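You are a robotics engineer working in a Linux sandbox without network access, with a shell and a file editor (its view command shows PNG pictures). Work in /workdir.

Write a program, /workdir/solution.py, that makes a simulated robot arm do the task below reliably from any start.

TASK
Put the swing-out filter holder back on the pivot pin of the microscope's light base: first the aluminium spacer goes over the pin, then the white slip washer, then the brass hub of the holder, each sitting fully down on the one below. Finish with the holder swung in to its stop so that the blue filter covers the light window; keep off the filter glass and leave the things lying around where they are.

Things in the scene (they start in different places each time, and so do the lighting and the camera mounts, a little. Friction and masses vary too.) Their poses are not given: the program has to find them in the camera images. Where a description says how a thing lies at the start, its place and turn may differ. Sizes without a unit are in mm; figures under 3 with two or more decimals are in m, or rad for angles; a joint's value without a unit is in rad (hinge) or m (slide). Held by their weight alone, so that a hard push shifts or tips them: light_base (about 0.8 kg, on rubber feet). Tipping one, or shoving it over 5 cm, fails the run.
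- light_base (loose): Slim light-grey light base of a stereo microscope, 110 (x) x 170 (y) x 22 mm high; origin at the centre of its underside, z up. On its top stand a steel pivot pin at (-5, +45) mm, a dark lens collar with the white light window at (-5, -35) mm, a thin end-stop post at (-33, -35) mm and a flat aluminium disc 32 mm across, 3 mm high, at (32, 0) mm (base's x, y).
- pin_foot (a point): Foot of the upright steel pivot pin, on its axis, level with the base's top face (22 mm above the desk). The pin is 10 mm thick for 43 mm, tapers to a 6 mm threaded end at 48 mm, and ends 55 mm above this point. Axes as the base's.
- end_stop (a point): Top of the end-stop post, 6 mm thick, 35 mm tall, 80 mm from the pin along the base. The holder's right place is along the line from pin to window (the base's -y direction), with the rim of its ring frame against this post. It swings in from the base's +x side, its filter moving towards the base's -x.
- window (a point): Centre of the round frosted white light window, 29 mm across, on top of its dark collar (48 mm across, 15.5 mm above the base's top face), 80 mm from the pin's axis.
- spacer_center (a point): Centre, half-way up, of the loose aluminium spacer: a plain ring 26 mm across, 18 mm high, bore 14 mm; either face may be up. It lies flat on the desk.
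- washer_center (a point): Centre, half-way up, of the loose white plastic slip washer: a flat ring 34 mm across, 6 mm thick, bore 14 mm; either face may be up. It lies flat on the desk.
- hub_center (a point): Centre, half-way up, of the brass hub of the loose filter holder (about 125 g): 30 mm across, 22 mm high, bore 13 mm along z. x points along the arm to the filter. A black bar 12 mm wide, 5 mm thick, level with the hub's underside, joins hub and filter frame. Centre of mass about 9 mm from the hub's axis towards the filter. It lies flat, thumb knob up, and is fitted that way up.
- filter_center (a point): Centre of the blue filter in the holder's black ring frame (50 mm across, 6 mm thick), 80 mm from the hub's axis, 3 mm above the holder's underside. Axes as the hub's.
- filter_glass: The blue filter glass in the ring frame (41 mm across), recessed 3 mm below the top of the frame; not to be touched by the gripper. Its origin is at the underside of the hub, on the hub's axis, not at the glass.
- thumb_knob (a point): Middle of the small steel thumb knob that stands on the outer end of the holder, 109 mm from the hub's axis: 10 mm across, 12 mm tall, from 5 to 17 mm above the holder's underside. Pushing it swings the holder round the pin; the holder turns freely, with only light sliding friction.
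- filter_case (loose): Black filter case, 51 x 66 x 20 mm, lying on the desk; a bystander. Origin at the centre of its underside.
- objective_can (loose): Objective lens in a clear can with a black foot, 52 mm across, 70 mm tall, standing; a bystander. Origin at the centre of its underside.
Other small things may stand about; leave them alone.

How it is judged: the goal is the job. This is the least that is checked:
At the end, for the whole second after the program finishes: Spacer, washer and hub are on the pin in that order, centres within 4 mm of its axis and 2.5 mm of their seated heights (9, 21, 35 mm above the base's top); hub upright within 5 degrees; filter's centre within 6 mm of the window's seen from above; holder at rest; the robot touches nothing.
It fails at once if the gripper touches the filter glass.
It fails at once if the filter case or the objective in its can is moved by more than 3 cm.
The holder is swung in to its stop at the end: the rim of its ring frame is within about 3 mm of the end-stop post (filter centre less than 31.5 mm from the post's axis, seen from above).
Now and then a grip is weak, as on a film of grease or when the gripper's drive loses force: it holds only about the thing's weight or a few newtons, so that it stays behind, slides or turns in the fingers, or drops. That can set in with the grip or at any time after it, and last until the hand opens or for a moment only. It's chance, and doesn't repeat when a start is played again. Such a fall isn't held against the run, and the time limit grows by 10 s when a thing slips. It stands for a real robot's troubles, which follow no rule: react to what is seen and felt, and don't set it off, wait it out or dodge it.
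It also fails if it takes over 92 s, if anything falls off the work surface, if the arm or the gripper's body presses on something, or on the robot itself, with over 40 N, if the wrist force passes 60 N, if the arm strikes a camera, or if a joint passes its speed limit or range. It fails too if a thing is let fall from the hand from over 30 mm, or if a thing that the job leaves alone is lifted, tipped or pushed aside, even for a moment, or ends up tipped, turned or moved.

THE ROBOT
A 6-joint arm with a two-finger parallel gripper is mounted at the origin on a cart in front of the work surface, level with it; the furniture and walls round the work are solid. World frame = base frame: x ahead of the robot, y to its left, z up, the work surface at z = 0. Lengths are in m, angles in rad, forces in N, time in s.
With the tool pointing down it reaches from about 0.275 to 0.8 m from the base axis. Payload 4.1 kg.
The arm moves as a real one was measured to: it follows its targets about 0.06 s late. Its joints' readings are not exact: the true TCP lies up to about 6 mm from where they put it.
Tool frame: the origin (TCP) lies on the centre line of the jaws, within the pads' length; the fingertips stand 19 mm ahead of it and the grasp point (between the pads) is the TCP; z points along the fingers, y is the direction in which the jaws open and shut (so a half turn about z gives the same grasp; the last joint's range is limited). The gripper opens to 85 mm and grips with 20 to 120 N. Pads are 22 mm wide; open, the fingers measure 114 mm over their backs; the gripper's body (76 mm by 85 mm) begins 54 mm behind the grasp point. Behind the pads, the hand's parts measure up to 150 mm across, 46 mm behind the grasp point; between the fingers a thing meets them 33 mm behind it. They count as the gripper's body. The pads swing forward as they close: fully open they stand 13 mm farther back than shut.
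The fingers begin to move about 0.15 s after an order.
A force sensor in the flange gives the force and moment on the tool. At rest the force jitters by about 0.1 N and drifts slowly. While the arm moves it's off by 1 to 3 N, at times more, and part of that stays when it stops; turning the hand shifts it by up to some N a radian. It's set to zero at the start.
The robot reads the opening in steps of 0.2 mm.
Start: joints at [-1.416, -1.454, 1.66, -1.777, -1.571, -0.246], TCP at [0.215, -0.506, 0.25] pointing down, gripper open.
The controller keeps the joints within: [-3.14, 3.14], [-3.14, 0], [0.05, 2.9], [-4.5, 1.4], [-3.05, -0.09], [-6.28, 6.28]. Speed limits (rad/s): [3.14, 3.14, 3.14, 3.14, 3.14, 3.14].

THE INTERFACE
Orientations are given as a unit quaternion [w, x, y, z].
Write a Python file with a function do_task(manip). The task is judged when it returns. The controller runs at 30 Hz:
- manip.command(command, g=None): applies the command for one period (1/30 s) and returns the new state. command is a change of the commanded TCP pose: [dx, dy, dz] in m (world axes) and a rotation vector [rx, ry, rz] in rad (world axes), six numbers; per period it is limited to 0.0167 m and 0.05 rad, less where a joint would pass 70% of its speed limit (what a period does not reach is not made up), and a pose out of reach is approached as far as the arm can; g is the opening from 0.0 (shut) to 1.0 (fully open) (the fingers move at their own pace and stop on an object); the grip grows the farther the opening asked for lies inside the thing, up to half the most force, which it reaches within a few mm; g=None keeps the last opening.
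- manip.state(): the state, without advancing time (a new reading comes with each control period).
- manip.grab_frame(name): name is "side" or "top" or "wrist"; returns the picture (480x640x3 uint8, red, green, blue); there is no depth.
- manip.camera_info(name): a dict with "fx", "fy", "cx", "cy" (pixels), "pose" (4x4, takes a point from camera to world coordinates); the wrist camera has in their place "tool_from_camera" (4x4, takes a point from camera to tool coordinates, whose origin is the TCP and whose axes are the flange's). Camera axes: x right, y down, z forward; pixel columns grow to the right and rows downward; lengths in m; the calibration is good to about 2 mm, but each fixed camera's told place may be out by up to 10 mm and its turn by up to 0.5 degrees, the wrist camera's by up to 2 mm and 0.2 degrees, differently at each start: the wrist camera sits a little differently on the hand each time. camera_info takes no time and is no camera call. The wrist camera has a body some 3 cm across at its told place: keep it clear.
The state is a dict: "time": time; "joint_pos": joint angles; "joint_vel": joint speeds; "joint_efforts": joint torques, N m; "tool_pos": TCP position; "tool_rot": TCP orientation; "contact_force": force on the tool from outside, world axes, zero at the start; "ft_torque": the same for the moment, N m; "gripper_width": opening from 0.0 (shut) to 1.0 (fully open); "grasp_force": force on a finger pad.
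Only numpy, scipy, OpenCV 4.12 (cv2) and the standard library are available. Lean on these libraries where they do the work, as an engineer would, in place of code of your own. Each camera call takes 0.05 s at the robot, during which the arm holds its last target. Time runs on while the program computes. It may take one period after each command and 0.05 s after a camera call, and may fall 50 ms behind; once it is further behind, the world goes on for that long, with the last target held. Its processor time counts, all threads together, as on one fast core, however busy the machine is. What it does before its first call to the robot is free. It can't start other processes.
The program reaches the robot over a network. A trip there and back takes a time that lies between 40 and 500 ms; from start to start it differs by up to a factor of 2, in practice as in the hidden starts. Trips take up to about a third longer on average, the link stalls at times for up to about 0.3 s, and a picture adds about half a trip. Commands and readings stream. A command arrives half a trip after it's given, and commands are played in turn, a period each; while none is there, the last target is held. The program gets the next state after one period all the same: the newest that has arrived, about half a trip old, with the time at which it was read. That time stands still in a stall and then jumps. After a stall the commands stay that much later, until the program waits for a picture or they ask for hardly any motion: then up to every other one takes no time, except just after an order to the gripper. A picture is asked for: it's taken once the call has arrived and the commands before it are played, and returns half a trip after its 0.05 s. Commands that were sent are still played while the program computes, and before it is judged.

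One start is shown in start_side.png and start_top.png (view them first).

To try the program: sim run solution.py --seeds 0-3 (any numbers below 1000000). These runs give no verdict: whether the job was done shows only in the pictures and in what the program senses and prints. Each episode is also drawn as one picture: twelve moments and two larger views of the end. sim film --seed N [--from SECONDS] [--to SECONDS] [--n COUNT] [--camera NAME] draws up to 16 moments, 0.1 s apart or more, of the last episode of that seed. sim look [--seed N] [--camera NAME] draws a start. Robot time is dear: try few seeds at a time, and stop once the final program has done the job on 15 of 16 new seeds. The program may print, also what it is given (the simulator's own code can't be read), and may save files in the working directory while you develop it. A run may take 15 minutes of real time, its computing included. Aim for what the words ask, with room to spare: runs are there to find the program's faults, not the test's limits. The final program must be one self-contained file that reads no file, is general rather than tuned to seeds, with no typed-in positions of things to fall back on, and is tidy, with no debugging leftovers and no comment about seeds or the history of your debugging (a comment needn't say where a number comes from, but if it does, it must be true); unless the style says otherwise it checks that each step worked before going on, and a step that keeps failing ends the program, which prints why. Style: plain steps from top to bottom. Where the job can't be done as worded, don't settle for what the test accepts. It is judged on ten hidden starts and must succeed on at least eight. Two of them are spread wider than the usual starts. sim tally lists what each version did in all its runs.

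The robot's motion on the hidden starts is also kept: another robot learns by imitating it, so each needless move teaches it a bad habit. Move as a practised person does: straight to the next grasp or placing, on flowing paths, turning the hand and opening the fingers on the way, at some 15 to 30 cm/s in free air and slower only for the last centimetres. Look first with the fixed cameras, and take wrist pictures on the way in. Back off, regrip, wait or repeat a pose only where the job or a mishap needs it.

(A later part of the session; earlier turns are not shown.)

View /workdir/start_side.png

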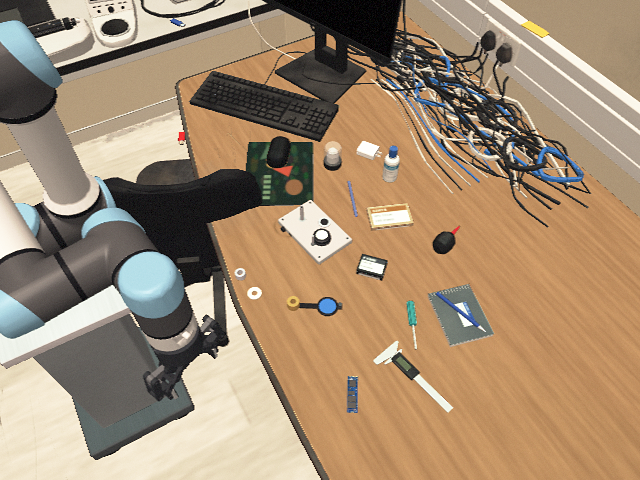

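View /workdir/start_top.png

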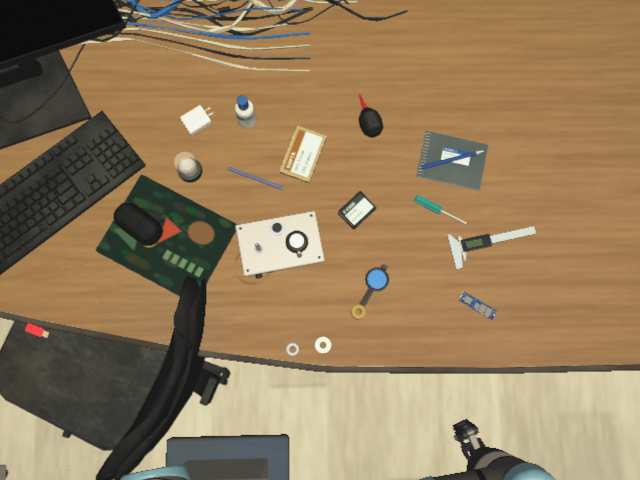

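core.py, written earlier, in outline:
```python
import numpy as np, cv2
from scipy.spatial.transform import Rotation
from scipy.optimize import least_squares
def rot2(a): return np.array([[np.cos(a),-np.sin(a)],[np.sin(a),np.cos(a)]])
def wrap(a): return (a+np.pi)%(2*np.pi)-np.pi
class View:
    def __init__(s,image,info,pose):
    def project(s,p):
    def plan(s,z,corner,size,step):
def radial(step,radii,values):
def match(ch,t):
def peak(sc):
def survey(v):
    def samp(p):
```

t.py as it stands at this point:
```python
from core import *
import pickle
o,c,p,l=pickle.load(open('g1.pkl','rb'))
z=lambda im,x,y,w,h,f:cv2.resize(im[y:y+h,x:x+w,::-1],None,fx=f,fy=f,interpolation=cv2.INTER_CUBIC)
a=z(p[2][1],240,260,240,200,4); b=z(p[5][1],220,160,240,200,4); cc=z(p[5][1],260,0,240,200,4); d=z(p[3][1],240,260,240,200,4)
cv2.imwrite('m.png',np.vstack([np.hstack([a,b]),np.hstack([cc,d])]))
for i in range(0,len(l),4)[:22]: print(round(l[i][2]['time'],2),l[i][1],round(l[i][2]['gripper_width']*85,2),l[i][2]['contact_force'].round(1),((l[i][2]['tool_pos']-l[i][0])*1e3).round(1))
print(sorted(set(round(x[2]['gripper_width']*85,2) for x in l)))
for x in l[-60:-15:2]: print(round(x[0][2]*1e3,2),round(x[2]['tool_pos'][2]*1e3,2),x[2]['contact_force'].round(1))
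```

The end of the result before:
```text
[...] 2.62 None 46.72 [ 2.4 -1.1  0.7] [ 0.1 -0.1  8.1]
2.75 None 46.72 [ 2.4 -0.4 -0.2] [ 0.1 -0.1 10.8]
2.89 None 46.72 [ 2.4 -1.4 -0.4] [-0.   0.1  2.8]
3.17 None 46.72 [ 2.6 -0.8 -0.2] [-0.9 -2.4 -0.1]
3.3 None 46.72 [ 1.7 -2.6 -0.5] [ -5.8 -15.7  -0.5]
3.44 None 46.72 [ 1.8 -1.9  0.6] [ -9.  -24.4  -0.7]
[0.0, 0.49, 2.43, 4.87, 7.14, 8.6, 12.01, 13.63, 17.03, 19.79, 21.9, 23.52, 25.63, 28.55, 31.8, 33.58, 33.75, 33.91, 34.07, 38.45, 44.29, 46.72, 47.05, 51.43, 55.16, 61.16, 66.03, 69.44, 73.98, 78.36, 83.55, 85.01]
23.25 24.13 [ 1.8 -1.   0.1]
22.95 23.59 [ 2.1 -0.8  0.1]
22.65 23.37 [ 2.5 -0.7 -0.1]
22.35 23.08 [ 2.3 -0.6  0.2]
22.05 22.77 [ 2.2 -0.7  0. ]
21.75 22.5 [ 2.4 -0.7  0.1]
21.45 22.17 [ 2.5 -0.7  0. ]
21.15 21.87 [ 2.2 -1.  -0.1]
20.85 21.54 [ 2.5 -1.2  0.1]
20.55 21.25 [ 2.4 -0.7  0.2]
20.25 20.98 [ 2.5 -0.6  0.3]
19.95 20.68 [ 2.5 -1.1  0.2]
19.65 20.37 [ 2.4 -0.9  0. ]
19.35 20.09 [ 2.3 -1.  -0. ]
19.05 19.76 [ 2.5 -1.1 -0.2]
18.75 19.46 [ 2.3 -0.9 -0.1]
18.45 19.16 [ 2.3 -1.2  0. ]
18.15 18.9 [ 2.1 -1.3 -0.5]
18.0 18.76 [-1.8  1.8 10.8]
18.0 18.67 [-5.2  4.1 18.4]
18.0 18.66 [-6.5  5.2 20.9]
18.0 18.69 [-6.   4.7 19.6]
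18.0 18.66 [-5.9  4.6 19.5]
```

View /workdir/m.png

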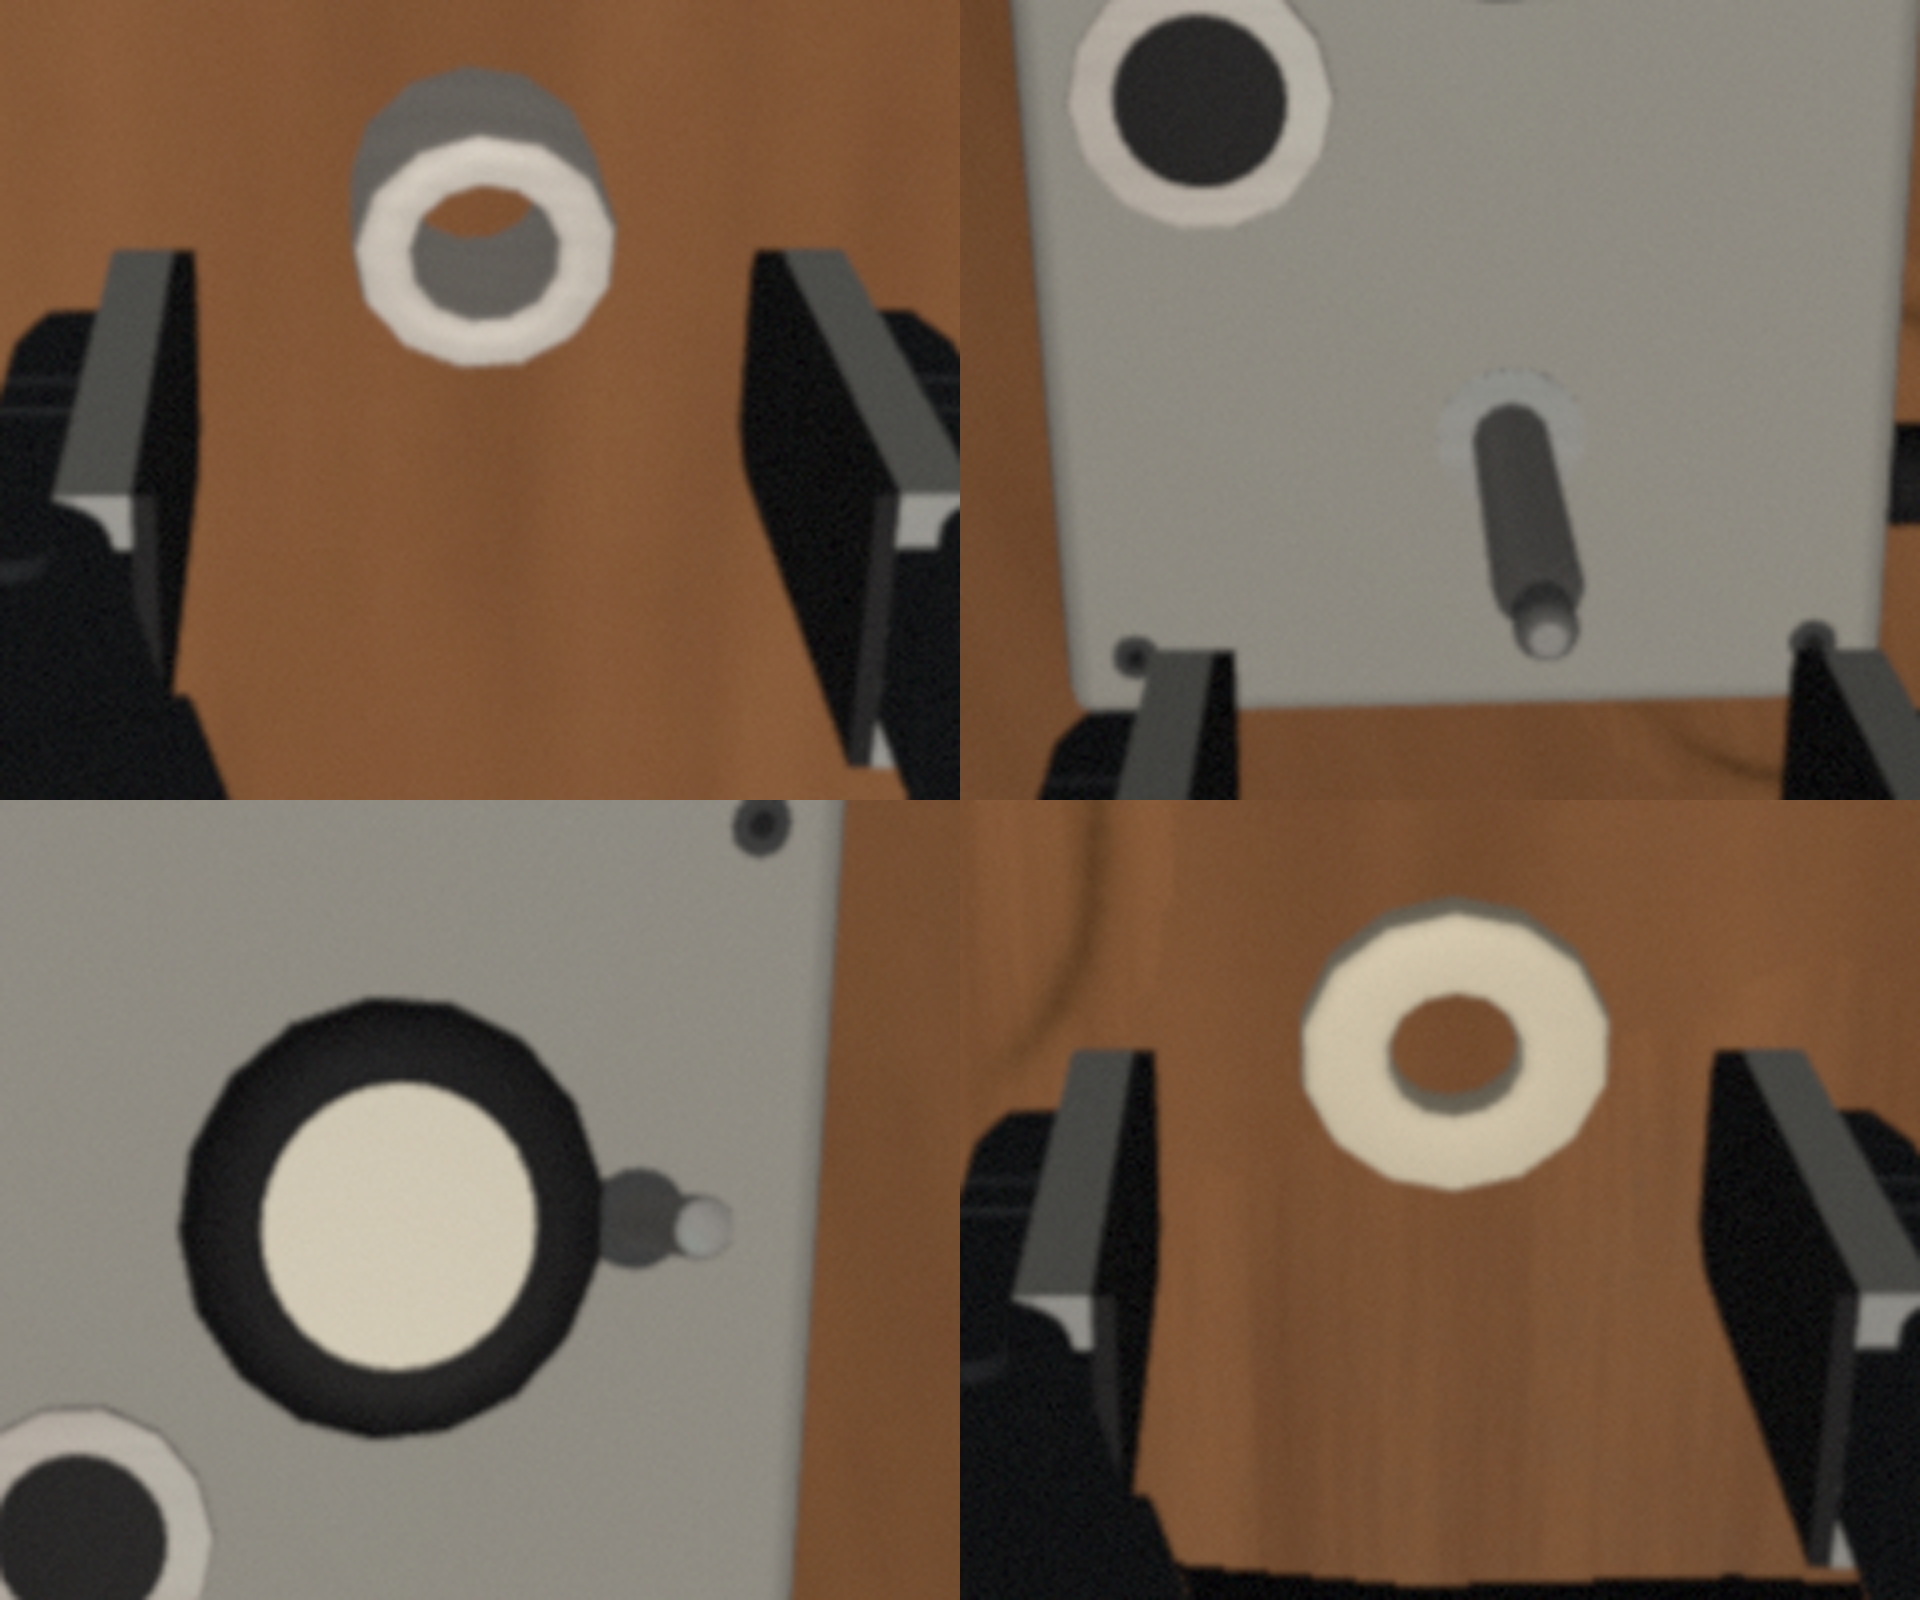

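```bash
cd /workdir; cat > fit.py <<'E'
from core import *
def pose(p,yaw=0.):
    T=np.eye(4);T[:2,:2]=rot2(yaw);T[:3,3]=p;return T
def apply(T,p): return p@T[:3,:3].T+T[:3,3]
def circle(x,y,z,r,n=40,facing=None):
    a=np.linspace(0,2*np.pi,n,endpoint=False); c,s,o=np.cos(a),np.sin(a),0*a
    e=np.c_[x+r*c,y+r*s,z+o,-s,c,o]
    if facing is not None: e=e[c*(facing[0]-x)+s*(facing[1]-y)>1.5*r]
    return e
def line(a,b,n):
    d=np.subtract(b,a); return np.c_[np.linspace(a,b,n),np.tile(d/np.linalg.norm(d),(n,1))]
def flanks(x,y,z0,z1,r,eye,n):
    d=eye[:2]-(x,y); a=np.arctan2(d[1],d[0]); h=np.arccos(min(1,r/np.hypot(*d)))
    return np.vstack([line((x+r*np.cos(b),y+r*np.sin(b),z0),(x+r*np.cos(b),y+r*np.sin(b),z1),n) for b in(a-h,a+h)])
def prep(v):
    im=cv2.GaussianBlur(v.image.astype(np.float32),(0,0),.7)
    v.gx=cv2.Sobel(im,-1,1,0,scale=1/8);v.gy=cv2.Sobel(im,-1,0,1,scale=1/8)
def strength(v,uv,n):
    uv=uv.astype(np.float32)
    g=cv2.remap(v.gx,uv,None,cv2.INTER_LINEAR)*n[:,None,:1]+cv2.remap(v.gy,uv,None,cv2.INTER_LINEAR)*n[:,None,1:]
    return np.sqrt(np.einsum('ijk,ijk->ij',g,g))
def outline(v,model,T):
    e=model(apply(np.linalg.inv(T),v.pose[:3,3])/MM); p=e[:,:3]*MM
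    uv=v.project(apply(T,p)); t=v.project(apply(T,p+e[:,3:]*1e-4))-uv
    n=t[:,::-1]*[1,-1]/np.linalg.norm(t,axis=1,keepdims=True)
    return p,uv,n.astype(np.float32)
def slide(v,model,T,reach):
    p,uv,n=outline(v,model,T)
    k=np.arange(-reach,reach+1,1.5); sh=np.stack(np.meshgrid(k,k),-1).reshape(-1,2)
    b=sh[np.sqrt(strength(v,uv[:,None]+sh,n)).mean(0).argmax()]
    c=apply(T,p.mean(0)); r=np.linalg.solve(v.P[:,:3],np.r_[v.project(c)+b,1]); eye=v.pose[:3,3]
    T=T.copy();T[:3,3]+=eye+r*(c[2]-eye[2])/r[2]-c;return T
def fit(v,model,T0,sigma,reaches=(5,3,2)):
    def moved(x):
        D=np.eye(4);D[:3,:3]=cv2.Rodrigues(x[3:]*sigma[3:])[0];D[:3,3]=x[:3]*sigma[:3];return T0@D
    x=np.zeros(6); sigma=np.array(sigma)
    for reach in reaches:
        p,uv,n=outline(v,model,moved(x))
        k=np.arange(-reach-1,reach+1.1,.5)
        s=strength(v,uv[:,None]+n[:,None]*k[:,None],n)
        ispk=(s[:,1:-1]>=s[:,:-2])&(s[:,1:-1]>s[:,2:])
        w=s[:,1:-1]*ispk*np.exp(-.5*(k[1:-1]/reach)**2)
        j=w.argmax(1)+1;i=np.arange(len(j));ok=w.max(1)>4
        a,b,c=s[i,j-2],s[i,j],s[i,np.minimum(j+2,len(k)-1)]
        off=k[j]+np.clip(.5*(a-c)/np.minimum(a-2*b+c,-1e-6),-.5,.5)
        tg=uv+n*off[:,None]
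        miss=lambda x:((v.project(apply(moved(x),p))-tg)*n).sum(1)
        def res(x):
            r=miss(x)[ok]/(.25*reach)
            return np.r_[np.sign(r)*np.sqrt(np.log1p(r*r)),x]
        x=least_squares(res,x,method='lm',xtol=1e-3,ftol=1e-3,max_nfev=60).x
    m=miss(x); good=ok&(abs(m)<1)
    v.last=(p,uv,n,m,ok,good)
    return moved(x),good.mean()
def ring(R,r,h): return lambda eye: np.vstack([circle(0,0,h,R,56),circle(0,0,h,r,28),circle(0,0,0,R,40,eye)])
def holder(eye): return np.vstack([ring(15,6.5,22)(eye),circle(80,0,3,20.5,48),circle(80,0,6,25,48),line((22,6,5),(52,6,5),10),line((22,-6,5),(52,-6,5),10)])
def window(eye): return np.vstack([circle(0,-80,15.5,14.5,48)])
def base(eye): return np.vstack([window(eye),circle(37,-45,3,10,32),flanks(0,0,3,40,5,eye,12),circle(-28,-80,35,3,10)]+[circle(5+x,y-45,0,3,12) for x in(-46,46) for y in(-76,76)])
def draw(v,im,model,T):
    p,uv,n=outline(v,model,T)
    for q in uv: cv2.circle(im,tuple(((q*2+.5)*16).astype(int).tolist()),20,(0,0,255),-1,cv2.LINE_AA,4)
E
cat > t.py <<'E'
from fit import *
import pickle,time
np.set_printoptions(precision=2,suppress=True)
o,c,p,l=pickle.load(open('g1.pkl','rb'))
S0=[.01,.01,.006,.004,.004,.1]
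ims=[]
def rep(n,T,q): print(n,T[:3,3]*1e3,np.degrees(Rotation.from_matrix(T[:3,:3]).as_rotvec()),round(q,2))
for name,im,s,_ in p[:7]:
    t=time.time();v=View(im,c,tool_pose(s)@c['tool_from_camera']);prep(v);D=cv2.resize(im[...,::-1],None,fx=2,fy=2)
    if name[0]=='s': M=ring(13,7,18);T=slide(v,M,pose([*o['spacer'][0],0]),50)
    if name[0]=='w': M=ring(17,7,6);T=slide(v,M,pose([*o['washer'][0],0]),50)
    if name[0]=='h': M=holder;h,f=o['holder'][:2];T=slide(v,M,pose([*h,0],np.arctan2(*(f-h)[::-1])),50)
    if name[0]=='b': M=base;win,a=o['base'][:2];T=slide(v,window,pose([*(win+rot2(a)@[0,.08]),.022],a),50)
    T,q=fit(v,M,T,S0);rep(name,T,q);print('  t',time.time()-t);draw(v,D,M,T);ims.append(D)
    if name[0]=='b':
        for nm,x,y,z,r in [('win',0,-80,15.5,14.5),('disc',37,-45,3,10),('disco',37,-45,3,16),('post',-28,-80,35,3),('tip',0,0,55,3)]+[('scr',5+x,y-45,0,3) for x in(-46,46) for y in(-76,76)]:
            best=None
            T2=slide(v,lambda e:circle(x,y,z,r),T,7)
            T2,q=fit(v,lambda e:circle(x,y,z,r),T2,[.005,.005,1e-6,1e-6,1e-6,1e-6]);pp,uv,n,m,ok,g=v.last
            sc=np.linalg.norm(uv-uv.mean(0),axis=1).mean()/r
            print('    ',nm,(np.linalg.inv(T)@T2)[:2,3]*1e3+[x,y],'dr',(np.median(m[ok]*np.sign(((uv-uv.mean(0))*n).sum(1))[ok])/sc).round(2),q)
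cv2.imwrite('m.png',np.vstack([np.hstack([ims[2][:800,300:1100],ims[3][:800,300:1100]]),np.hstack([ims[4][:800,300:1100],ims[5][:800,300:1100]])]))
E
python3 t.py
```

View /workdir/m.png

```text
sp80 [ 437.39 -298.62   -8.59] [-0.14 -0.06  0.01] 0.72
  t 0.052768707275390625
sp80b [ 436.69 -299.19   -8.08] [-0.13 -0.05 -0.  ] 0.72
  t 0.04816937446594238
sp55 [ 436.75 -299.33   -6.8 ] [-0.16 -0.04 -0.  ] 0.72
  t 0.0421905517578125
w60 [504.67 -98.84  -6.76] [ 0.02 -0.01  0.  ] 0.6
  t 0.036295413970947266
h70 [ 455.78 -395.58   -0.67] [  0.25   0.52 -32.6 ] 0.71
  t 0.09540295600891113
b120 [ 620.05 -166.85   21.12] [  0.07  -0.26 -15.7 ] 0.68
  t 0.033202409744262695
     win [  0.01 -80.57] dr -0.29 0.7
     disc [ 37.39 -45.23] dr -0.46 0.525
     disco [ 37.31 -44.25] dr 0.53 0.475
     post [-28.65 -80.4 ] dr 0.03 0.8
     tip [-0.11  0.84] dr -0.09 0.625
     scr [ -40.56 -121.  ] dr -0.09 0.825
     scr [-40.82  30.99] dr -0.02 0.775
     scr [  50.85 -120.84] dr -0.12 1.0
     scr [50.35 31.14] dr 0.02 0.8
b105 [ 620.08 -167.27   25.39] [ -0.04  -0.12 -15.53] 0.7
  t 0.030568361282348633
     win [  0. -80.] dr 0.02 1.0
     disc [ 36.71 -45.41] dr -0.29 0.675
     disco [ 37.69 -45.25] dr 0.25 0.425
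     post [-27.96 -79.94] dr 0.05 0.725
     tip [ 0.13 -1.33] dr -0.14 0.775
     scr [ -39.8  -119.73] dr -0.01 0.525
     scr [-36.4   25.59] dr 0.07 0.45
     scr [  49.76 -119.73] dr -0.03 0.775
     scr [50.76 29.57] dr 0.11 0.45
```

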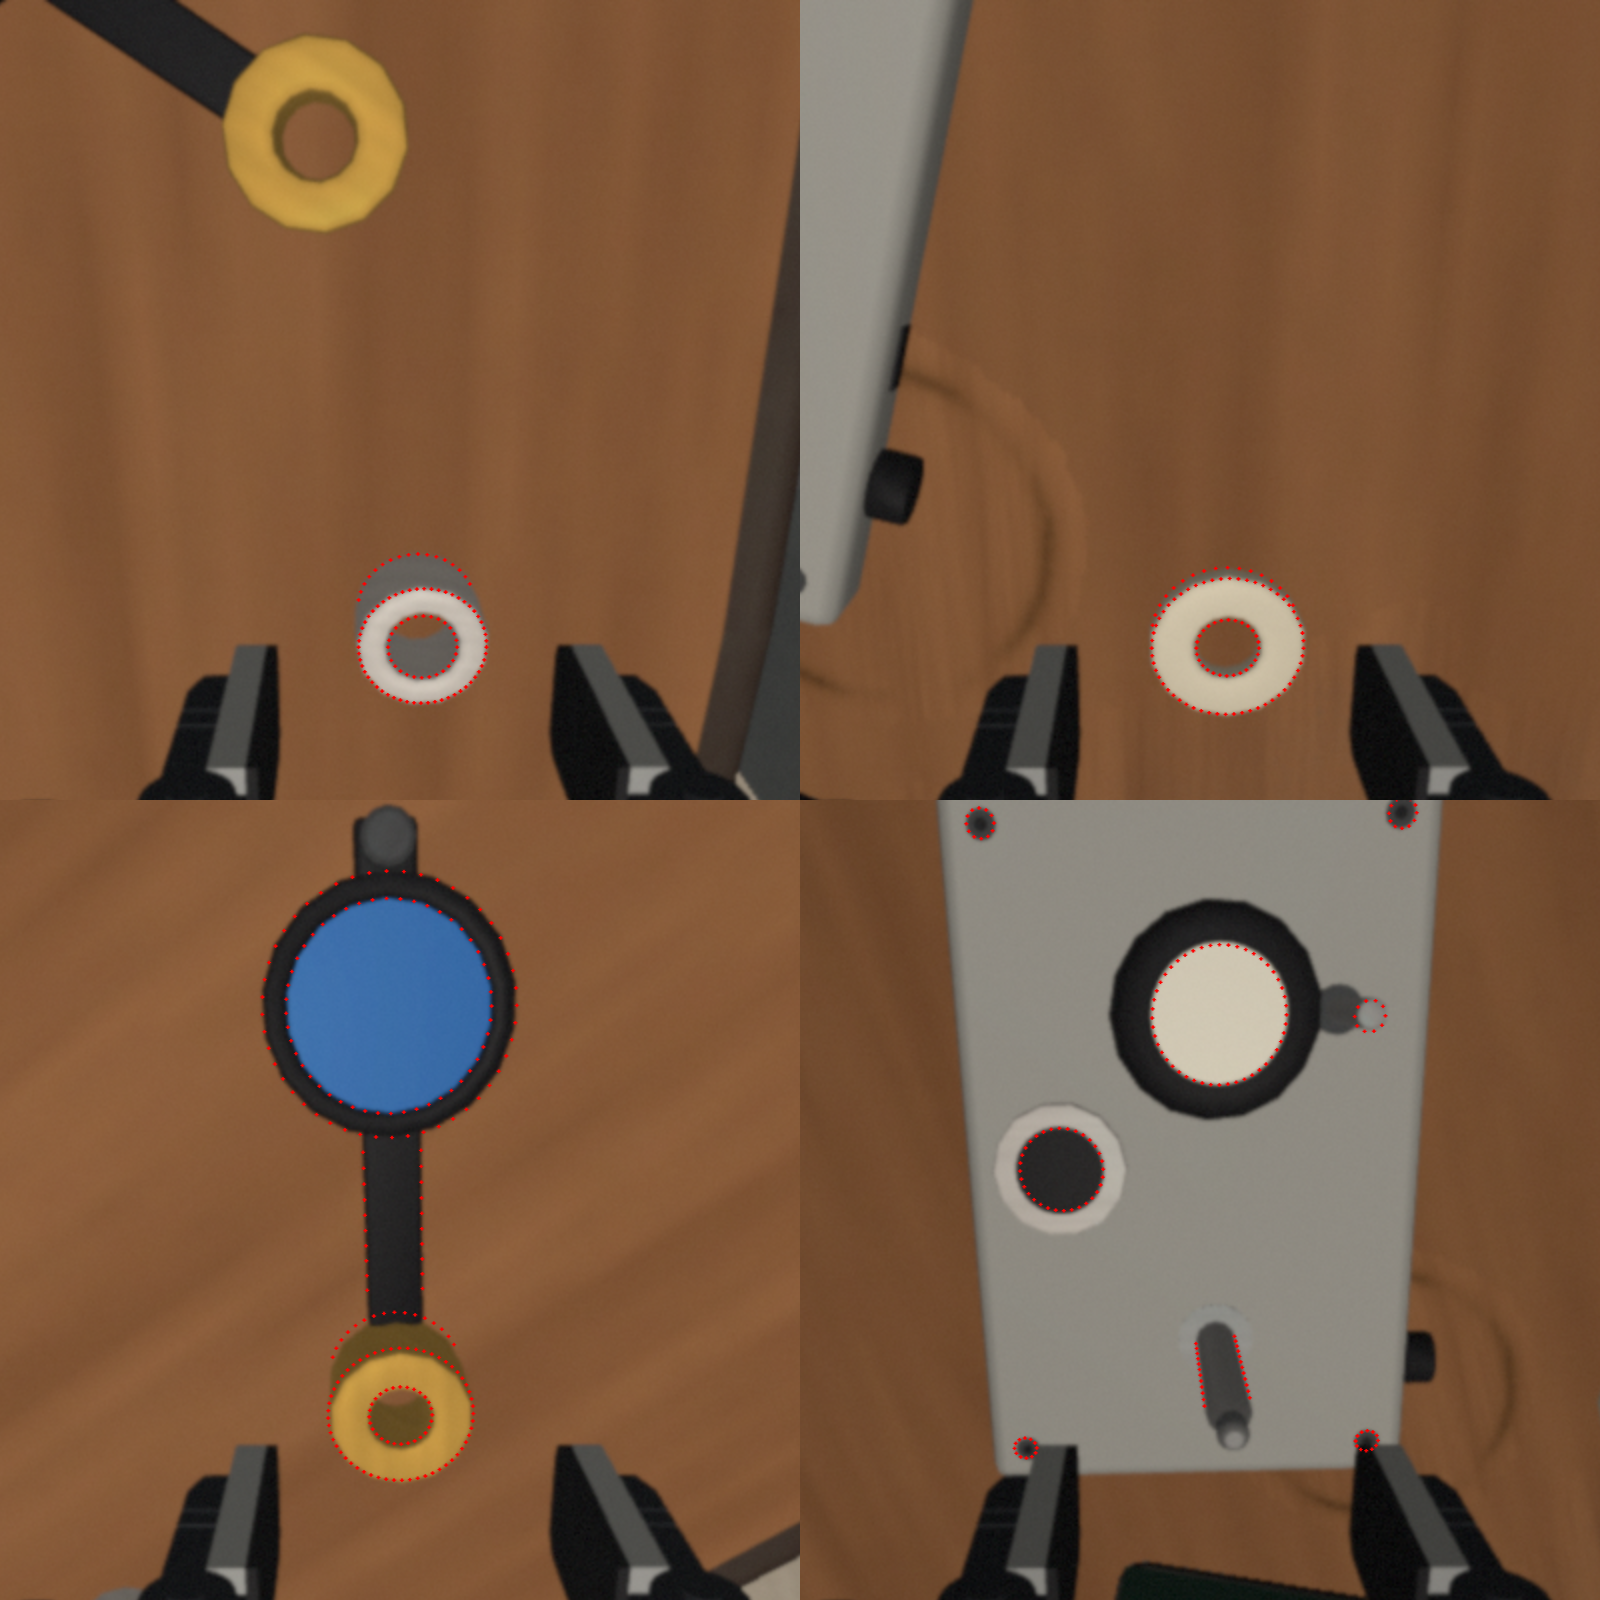

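```bash
cd /workdir; cat > t.py <<'E'
from fit import *
import pickle,time
np.set_printoptions(precision=2,suppress=True,linewidth=160)
o,c,p,l=pickle.load(open('g1.pkl','rb'))
def edgepts(v,f,T):
    x,y,z,r=f; M=lambda e:circle(x,y,z,r,64)
    T=slide(v,M,T,9); T,q=fit(v,M,T,[.005,.005,.01,1e-6,1e-6,1e-6]); pp,uv,n,m,ok,g=v.last
    return (uv-n*m[:,None])[ok&(abs(m)<1.5)],q
V={n:View(im,c,tool_pose(s)@c['tool_from_camera']) for n,im,s,_ in p}
for v in V.values(): prep(v)
def backp(v,uv,z):
    r=np.linalg.solve(v.P[:,:3],np.c_[uv,np.ones(len(uv))].T).T;e=v.pose[:3,3];return e+r*((z-e[2])/r[:,2])[:,None]
def circ(P):
    r=least_squares(lambda x:np.linalg.norm(P[:,:2]*1e3-x[:2],axis=1)-x[2],[*P[:,:2].mean(0)*1e3,5],loss='soft_l1',f_scale=.2);return r.x
B=pose([.62005,-.1669,.022],np.radians(-15.7))
for nm,f in [('win',(0,-80,15.5,14.5)),('disc',(37,-45,3,10)),('disco',(37,-45,3,16)),('post',(-28,-80,35,3)),('tip',(0,0,55,3)),('pinfoot',(0,0,0,10))]+[('scr',(5+x,y-45,0,3)) for x in(-46,46) for y in(-76,76)]:
    for n in ['b120','b105','w60','sp80','sp55','touch0']:
        v=V[n];uv=v.project(apply(B,np.array(f[:3])*MM))
        if not(5<uv[0]<635 and 5<uv[1]<475):continue
        e,q=edgepts(v,f,B)
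        if q>.5: print(nm,f,n,uv.round(),circ(apply(np.linalg.inv(B),backp(v,e,.022+f[2]*MM))),round(q,2))
for nm,T,fs,ns in [('sp',pose([.4365,-.302,0]),[(0,0,18,13),(0,0,18,7)],['sp80b','sp55','touch0']),('w',pose([.505,-.102,0]),[(0,0,6,17),(0,0,6,7)],['w60','b120','b105']),('h',pose([.4558,-.3956,0],np.radians(-32.6)),[(0,0,22,15),(0,0,22,6.5),(80,0,3,20.5),(80,0,6,25)],['h70','sp80b','sp55'])]:
    for f in fs:
        for n in ns:
            v=V[n];uv=v.project(apply(T,np.array(f[:3])*MM))
            if not(5<uv[0]<635 and 5<uv[1]<475):continue
            e,q=edgepts(v,f,T);print(nm,f,n,uv.round(),circ(apply(np.linalg.inv(T),backp(v,e,f[2]*MM))),round(q,2))
E
python3 t.py
```

```text
win (0, -80, 15.5, 14.5) b120 [359. 108.] [  0.   -80.32  14.73] 1.0
win (0, -80, 15.5, 14.5) b105 [362. 109.] [  0.08 -80.22  14.74] 1.0
disc (37, -45, 3, 10) b120 [280. 185.] [ 37.32 -44.84  10.45] 1.0
disc (37, -45, 3, 10) b105 [277. 191.] [ 37.43 -44.7   10.48] 1.0
disco (37, -45, 3, 16) b120 [280. 185.] [ 37.28 -44.81  15.45] 1.0
disco (37, -45, 3, 16) b105 [277. 191.] [ 37.41 -44.69  15.48] 1.0
post (-28, -80, 35, 3) b120 [435. 108.] [-28.45 -80.75   2.81] 0.83
post (-28, -80, 35, 3) b105 [444. 109.] [-28.37 -80.62   2.8 ] 0.81
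tip (0, 0, 55, 3) b120 [366. 318.] [-0.29  0.38  3.03] 0.73
tip (0, 0, 55, 3) b105 [369. 337.] [-0.19  0.15  3.24] 0.84
pinfoot (0, 0, 0, 10) w60 [ 48. 182.] [1.18 1.56 9.71] 0.59
scr (-41, -121, 0, 3) b120 [452.   5.] [ -40.26 -120.83    3.07] 0.8
scr (-41, -121, 0, 3) sp80 [113. 361.] [ -40.65 -116.81    3.11] 1.0
scr (-41, -121, 0, 3) sp55 [ 85. 396.] [ -40.76 -116.71    3.18] 1.0
scr (-41, -121, 0, 3) touch0 [ 90. 155.] [ -39.58 -118.42    3.22] 1.0
scr (-41, 31, 0, 3) b120 [433. 321.] [-40.56  30.49   2.99] 0.77
scr (-41, 31, 0, 3) b105 [440. 335.] [-37.15  26.69   2.96] 0.53
scr (-41, 31, 0, 3) w60 [149. 288.] [-39.16  32.     3.14] 1.0
scr (51, -121, 0, 3) b120 [239.  11.] [  50.7  -120.65    3.1 ] 1.0
scr (51, 31, 0, 3) b120 [262. 324.] [50.29 30.85  2.97] 0.78
sp (0, 0, 18, 13) sp80b [358. 298.] [ 0.77 -0.86 12.4 ] 1.0
sp (0, 0, 18, 13) sp55 [363. 325.] [ 0.81 -0.88 12.41] 1.0
sp (0, 0, 18, 13) touch0 [527.  32.] [ 1.83 -1.85 12.34] 0.64
sp (0, 0, 18, 7) sp80b [358. 298.] [ 0.78 -0.87  7.27] 1.0
sp (0, 0, 18, 7) sp55 [363. 325.] [ 0.82 -0.9   7.29] 1.0
sp (0, 0, 18, 7) touch0 [527.  32.] [ 1.82 -1.93  7.31] 0.77
w (0, 0, 6, 17) w60 [364. 325.] [ 0.3  -0.51 16.39] 1.0
w (0, 0, 6, 17) b120 [581. 305.] [-0.77 -1.71 16.4 ] 1.0
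w (0, 0, 6, 17) b105 [596. 317.] [-0.73 -1.63 16.41] 1.0
w (0, 0, 6, 7) w60 [364. 325.] [ 0.3  -0.51  7.29] 1.0
w (0, 0, 6, 7) b120 [581. 305.] [-0.76 -1.71  7.22] 1.0
w (0, 0, 6, 7) b105 [596. 317.] [-0.74 -1.61  7.2 ] 1.0
h (0, 0, 22, 15) h70 [350. 309.] [-0.25 -0.11 14.35] 1.0
h (0, 0, 22, 15) sp80b [313.  71.] [ 0.92  0.67 14.26] 0.98
h (0, 0, 22, 15) sp55 [311.  68.] [ 1.07  0.57 14.3 ] 0.98
h (0, 0, 22, 6.5) h70 [350. 309.] [-0.24 -0.08  6.79] 1.0
h (0, 0, 22, 6.5) sp80b [313.  71.] [0.82 0.71 6.88] 1.0
h (0, 0, 22, 6.5) sp55 [311.  68.] [0.98 0.61 6.9 ] 1.0
h (80, 0, 3, 20.5) h70 [344. 104.] [80.11  0.02 20.22] 1.0
h (80, 0, 6, 25) h70 [344. 105.] [80.18  0.13 24.67] 0.97
```

```bash
cd /workdir; cat >> t.py <<'E'
print('bundle')
obs=[];pts={}
G=[(B,[(0,-80,15.5,14.7),(37,-45,3,10.4),(-28,-80,35,2.8)]+[(5+x,y-45,0,3) for x in(-45.5,45.5) for y in(-75.5,75.5)]),(pose([.4373,-.3029,0]),[(0,0,18,12.4)]),(pose([.505,-.103,0]),[(0,0,6,16.4)]),(pose([.4558,-.3956,0],np.radians(-32.6)),[(0,0,22,14.3),(80,0,3,20.2)])]
X=[]
for T,fs in G:
    for f in fs:
        X.append(apply(T,np.array(f[:3])*MM))
        for n,v in V.items():
            uv=v.project(X[-1])
            if n=='sp80' or not(5<uv[0]<635 and 5<uv[1]<475):continue
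            e,q=edgepts(v,f,T)
            if q>.62:
                cc=circ(backp(v,e,X[-1][2])); obs.append((len(X)-1,n,v.project(np.r_[cc[:2]*MM,X[-1][2]])))
X=np.array(X);S={n:tool_pose(s) for n,im,s,_ in p}
def res(x,w):
    P=X.copy();P[:,:2]+=x[11:].reshape(-1,2)*MM;P[:,2]+=x[0]*MM
    E=c['tool_from_camera'].copy();E[:2,3]+=x[3:5]*MM;E[:3,:3]=E[:3,:3]@Rotation.from_rotvec(x[5:8]*.001).as_matrix()
    r=[]
    for i,n,uv in obs:
        q=apply(np.linalg.inv(S[n]@E),P[i]);q=q[:2]/q[2];q=q*(1+x[1]*.01*q@q)*c['fx']*(1+x[2]*.01)+[c['cx']+x[8],c['cy']+x[9]]
        r+=list(q-uv)
    r.append((np.linalg.norm(P[-1,:2]-P[-2,:2])-.08)*3e3)
    res.P=P
    return np.r_[r,x[1]*w[0],x[2]*w[1],x[3:5]*.1,x[5:8]*.05,x[8:11]*10]
for w in [(10,10),(.001,10),(10,.001),(.001,.001)]:
    r=least_squares(res,np.zeros(11+2*len(X)),args=(w,),loss='soft_l1',f_scale=.3);print(w,r.x[:8],r.cost,len(obs));res(r.x,w)
    Q=res.P[:7,:2]*1e3; print([np.linalg.norm(Q[a]-Q[b]).round(2) for a,b in[(3,4),(5,6),(3,5),(4,6),(0,1),(0,2)]],'nominal',np.hypot(37,35))
E
python3 t.py | sed -n '/bundle/,$p'
```

```text
bundle
(10, 10) [ 1.48  0.    0.01 -0.48  0.62  1.51 -2.81 13.02] 2.1021288777437803 31
[np.float64(150.0), np.float64(150.27), np.float64(89.91), np.float64(90.06), np.float64(51.1), np.float64(28.14)] nominal 50.93132631298737
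(0.001, 10) [ 0.88  1.21  0.   -0.38  0.73  1.63 -2.98 13.57] 1.9322419164814117 31
[np.float64(150.09), np.float64(150.33), np.float64(89.79), np.float64(90.08), np.float64(51.2), np.float64(28.18)] nominal 50.93132631298737
(10, 0.001) [ 0.46  0.    0.66  0.01  0.65  0.84 -2.67 12.91] 1.8650032832359709 31
[np.float64(150.03), np.float64(150.14), np.float64(89.74), np.float64(89.95), np.float64(51.08), np.float64(28.14)] nominal 50.93132631298737
(0.001, 0.001) [ 0.44  0.57  0.49 -0.1   0.69  1.18 -2.85 13.23] 1.835618177600478 31
[np.float64(150.06), np.float64(150.2), np.float64(89.73), np.float64(90.01), np.float64(51.13), np.float64(28.16)] nominal 50.93132631298737
```

```bash
cd /workdir; cat > t2.py <<'E'
from fit import *
import pickle,time
np.set_printoptions(precision=2,suppress=True,linewidth=160)
o,c,p,l=pickle.load(open('g1.pkl','rb'))
def pads(w,zt,th=7.5):
    return [e for s in(-1,1) for e in(line((-9,s*w/2,zt),(9,s*w/2,zt),12),line((-11,s*w/2,zt-2),(-11,s*w/2,zt-20),12),line((11,s*(w/2+1),zt),(11,s*(w/2+6),zt),6),line((11,s*(w/2+th),zt-2),(11,s*(w/2+th),zt-12),8))]
ims=[]
for n,im,s,_ in p:
    w=s['gripper_width']*85
    if w<5: continue
    v=View(im,c,c['tool_from_camera']);prep(v);E=pads(w,18 if w<40 else 16.5);M=lambda e:np.vstack(E)
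    T,q=fit(v,M,np.eye(4),[.002]*3+[1e-6]*3,(8,4,2));m=v.last[3]
    print(n,w,T[:3,3]*1e3,q,np.array([np.median(x) for x in np.split(m,np.cumsum([len(e) for e in E])[:-1])]))
    D=cv2.resize(im[...,::-1],None,fx=2,fy=2);draw(v,D,M,T);ims.append(cv2.resize(D[600:900,460:960],None,fx=2,fy=2))
cv2.imwrite('m.png',np.vstack([ims[2],ims[-1]]))
def base(eye): return np.vstack([circle(0,-80,15.5,14.6,48),circle(37,-45,3,10.4,32),flanks(0,0,3,40,5,eye,12)]+[circle(5+x,y-45,0,3,12) for x in(-45,45) for y in(-75,75)])
for n,im,s,_ in p[5:7]:
    v=View(im,c,tool_pose(s)@c['tool_from_camera']);prep(v)
    T,q=fit(v,base,pose([.62005,-.1669,.022],np.radians(-15.7)),[.01,.01,.006,.01,.01,.1]);print(T[:3,3]*1e3,q,np.degrees(Rotation.from_matrix(T[:3,:3]).as_rotvec()))
    for x in(-50,60):
        k=np.arange(-4,4,.1);P=np.array([[(x+d,y,-1) for d in k] for y in range(-110,10,10)])*MM
        uv=v.project(apply(T,P));s_=strength(v,uv,np.tile(np.float32([1,0]),(len(P),1)));print(x,k[s_.argmax(1)])
    for f in [(0,-80,15.5,14.6),(37,-45,3,10.4),(37,-45,3,15.4),(0,-80,0,24),(-28,-80,35,3)]:
        k=np.arange(-1.5,1.5,.05);out=[]
        for a in np.arange(0,6.28,.4):
            P=np.array([[(f[0]+(f[3]+d)*np.cos(a),f[1]+(f[3]+d)*np.sin(a),f[2]) for d in k]])*MM;uv=v.project(apply(T,P));nn=uv[:,-1]-uv[:,0];nn/=np.linalg.norm(nn)
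            out.append(k[strength(v,uv,nn.astype(np.float32)).argmax()])
        print(f,np.array(out),np.mean(out))
E
python3 t2.py
```

View /workdir/m.png

```text
sp80 46.72412177985948 [-0.99  0.25 -2.38] 0.7236842105263158 [ 0.21  0.43 -0.15 -2.17 -0.15 -2.6  -0.07 -0.06]
sp80b 46.72412177985948 [-1.01  0.25 -2.36] 0.7236842105263158 [ 0.19  0.4  -0.14 -2.15 -0.11 -2.71 -0.04 -0.04]
sp55 46.72412177985948 [-1.01  0.25 -2.36] 0.7236842105263158 [ 0.2   0.43 -0.14 -2.15 -0.12 -2.76 -0.04 -0.04]
w60 46.72412177985948 [-1.02  0.25 -2.34] 0.7236842105263158 [ 0.22  0.42 -0.12 -2.13 -0.12 -2.75 -0.03 -0.03]
h70 46.72412177985948 [-1.    0.25 -2.37] 0.7236842105263158 [ 0.21  0.41 -0.15 -2.16 -0.16 -2.78 -0.05 -0.06]
b120 46.72412177985948 [-1.02  0.24 -2.34] 0.7631578947368421 [ 0.18  0.4  -0.15 -2.26 -0.12 -2.13 -0.07 -0.05]
b105 46.72412177985948 [-1.04  0.24 -2.35] 0.7236842105263158 [ 0.23  0.37 -0.1  -2.16 -0.05 -2.69 -0.08  0.01]
g0.4 34.06967213114754 [-1.37  0.31 -1.64] 0.7236842105263158 [-0.01  0.18 -0.07 -2.23 -0.01 -2.21 -0.18  0.18]
touch0.4 34.06967213114754 [-1.29  0.3  -1.8 ] 0.7236842105263158 [-0.03  0.15 -0.05 -2.23  0.03 -2.17 -0.21  0.21]
[ 619.91 -167.27   24.08] 0.9342105263157895 [ -0.09  -0.1  -15.54]
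-50 [1.2 1.  1.1 0.9 1.1 0.9 1.1 0.9 1.2 1.1 1.  0.8]
60 [-1.1 -1.  -1.  -1.  -1.  -1.  -1.  -1.1 -0.8 -0.9 -1.1 -0.8]
(0, -80, 15.5, 14.6) [-0.1  -0.1   0.   -0.05  0.    0.   -0.1  -0.15 -0.25 -0.15 -0.05 -0.1   0.    0.    0.   -0.05] -0.06874999999999873
(37, -45, 3, 10.4) [-0.2  -0.05  0.1  -0.1  -0.2  -0.15 -0.15 -0.2  -0.1  -0.05  0.    0.    0.1  -0.05 -0.2   0.  ] -0.07812499999999874
(37, -45, 3, 15.4) [ 0.05 -0.2  -0.15 -0.15 -0.2  -0.2  -0.15 -0.2   0.1   0.    0.1  -0.15 -0.25 -0.25 -0.1  -0.15] -0.11874999999999877
(0, -80, 0, 24) [ 0.05  0.   -0.1   0.05  0.05  0.15  0.05  0.1   0.25  0.15  0.15  0.15  0.1   0.   -0.2  -0.15] 0.05000000000000138
(-28, -80, 35, 3) [-0.05 -0.25 -0.5  -0.8  -0.7  -0.85  0.    0.   -0.25  0.    0.05  0.1   0.25 -0.55 -0.15 -0.25] -0.24687499999999887
[ 620.04 -167.19   24.13] 0.8157894736842105 [ -0.02  -0.13 -15.55]
-50 [1.  1.  1.1 1.1 1.2 1.  1.1 0.8 1.  0.8 1.  0.8]
60 [-0.7 -0.9 -0.8 -1.  -1.  -0.9 -0.9 -0.9 -0.9 -0.9 -1.  -1.1]
(0, -80, 15.5, 14.6) [ 0.15 -0.15  0.05 -0.05 -0.1  -0.15 -0.1  -0.05 -0.2  -0.05  0.05 -0.15  0.05  0.05 -0.05 -0.15] -0.053124999999998715
(37, -45, 3, 10.4) [-0.15  0.05 -0.05 -0.15  0.15  0.    0.   -0.15 -0.1  -0.25 -0.05 -0.2  -0.15 -0.2  -0.15  0.  ] -0.08749999999999875
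(37, -45, 3, 15.4) [ 0.15  0.05 -0.05 -0.2  -0.15 -0.05 -0.1  -0.05  0.2   0.2   0.05 -0.1  -0.3  -0.2  -0.3  -0.45] -0.08124999999999874
(0, -80, 0, 24) [ 0.15 -0.1  -0.1   0.1   0.05  0.25  0.15  0.15  0.35  0.3   0.25  0.3   0.2   0.   -0.1  -0.45] 0.09375000000000142
(-28, -80, 35, 3) [-0.15 -0.35 -0.45 -0.65 -0.8   0.2   0.   -0.25 -0.2  -0.2   0.    0.    0.2   0.65 -0.1  -0.35] -0.1531249999999988
```

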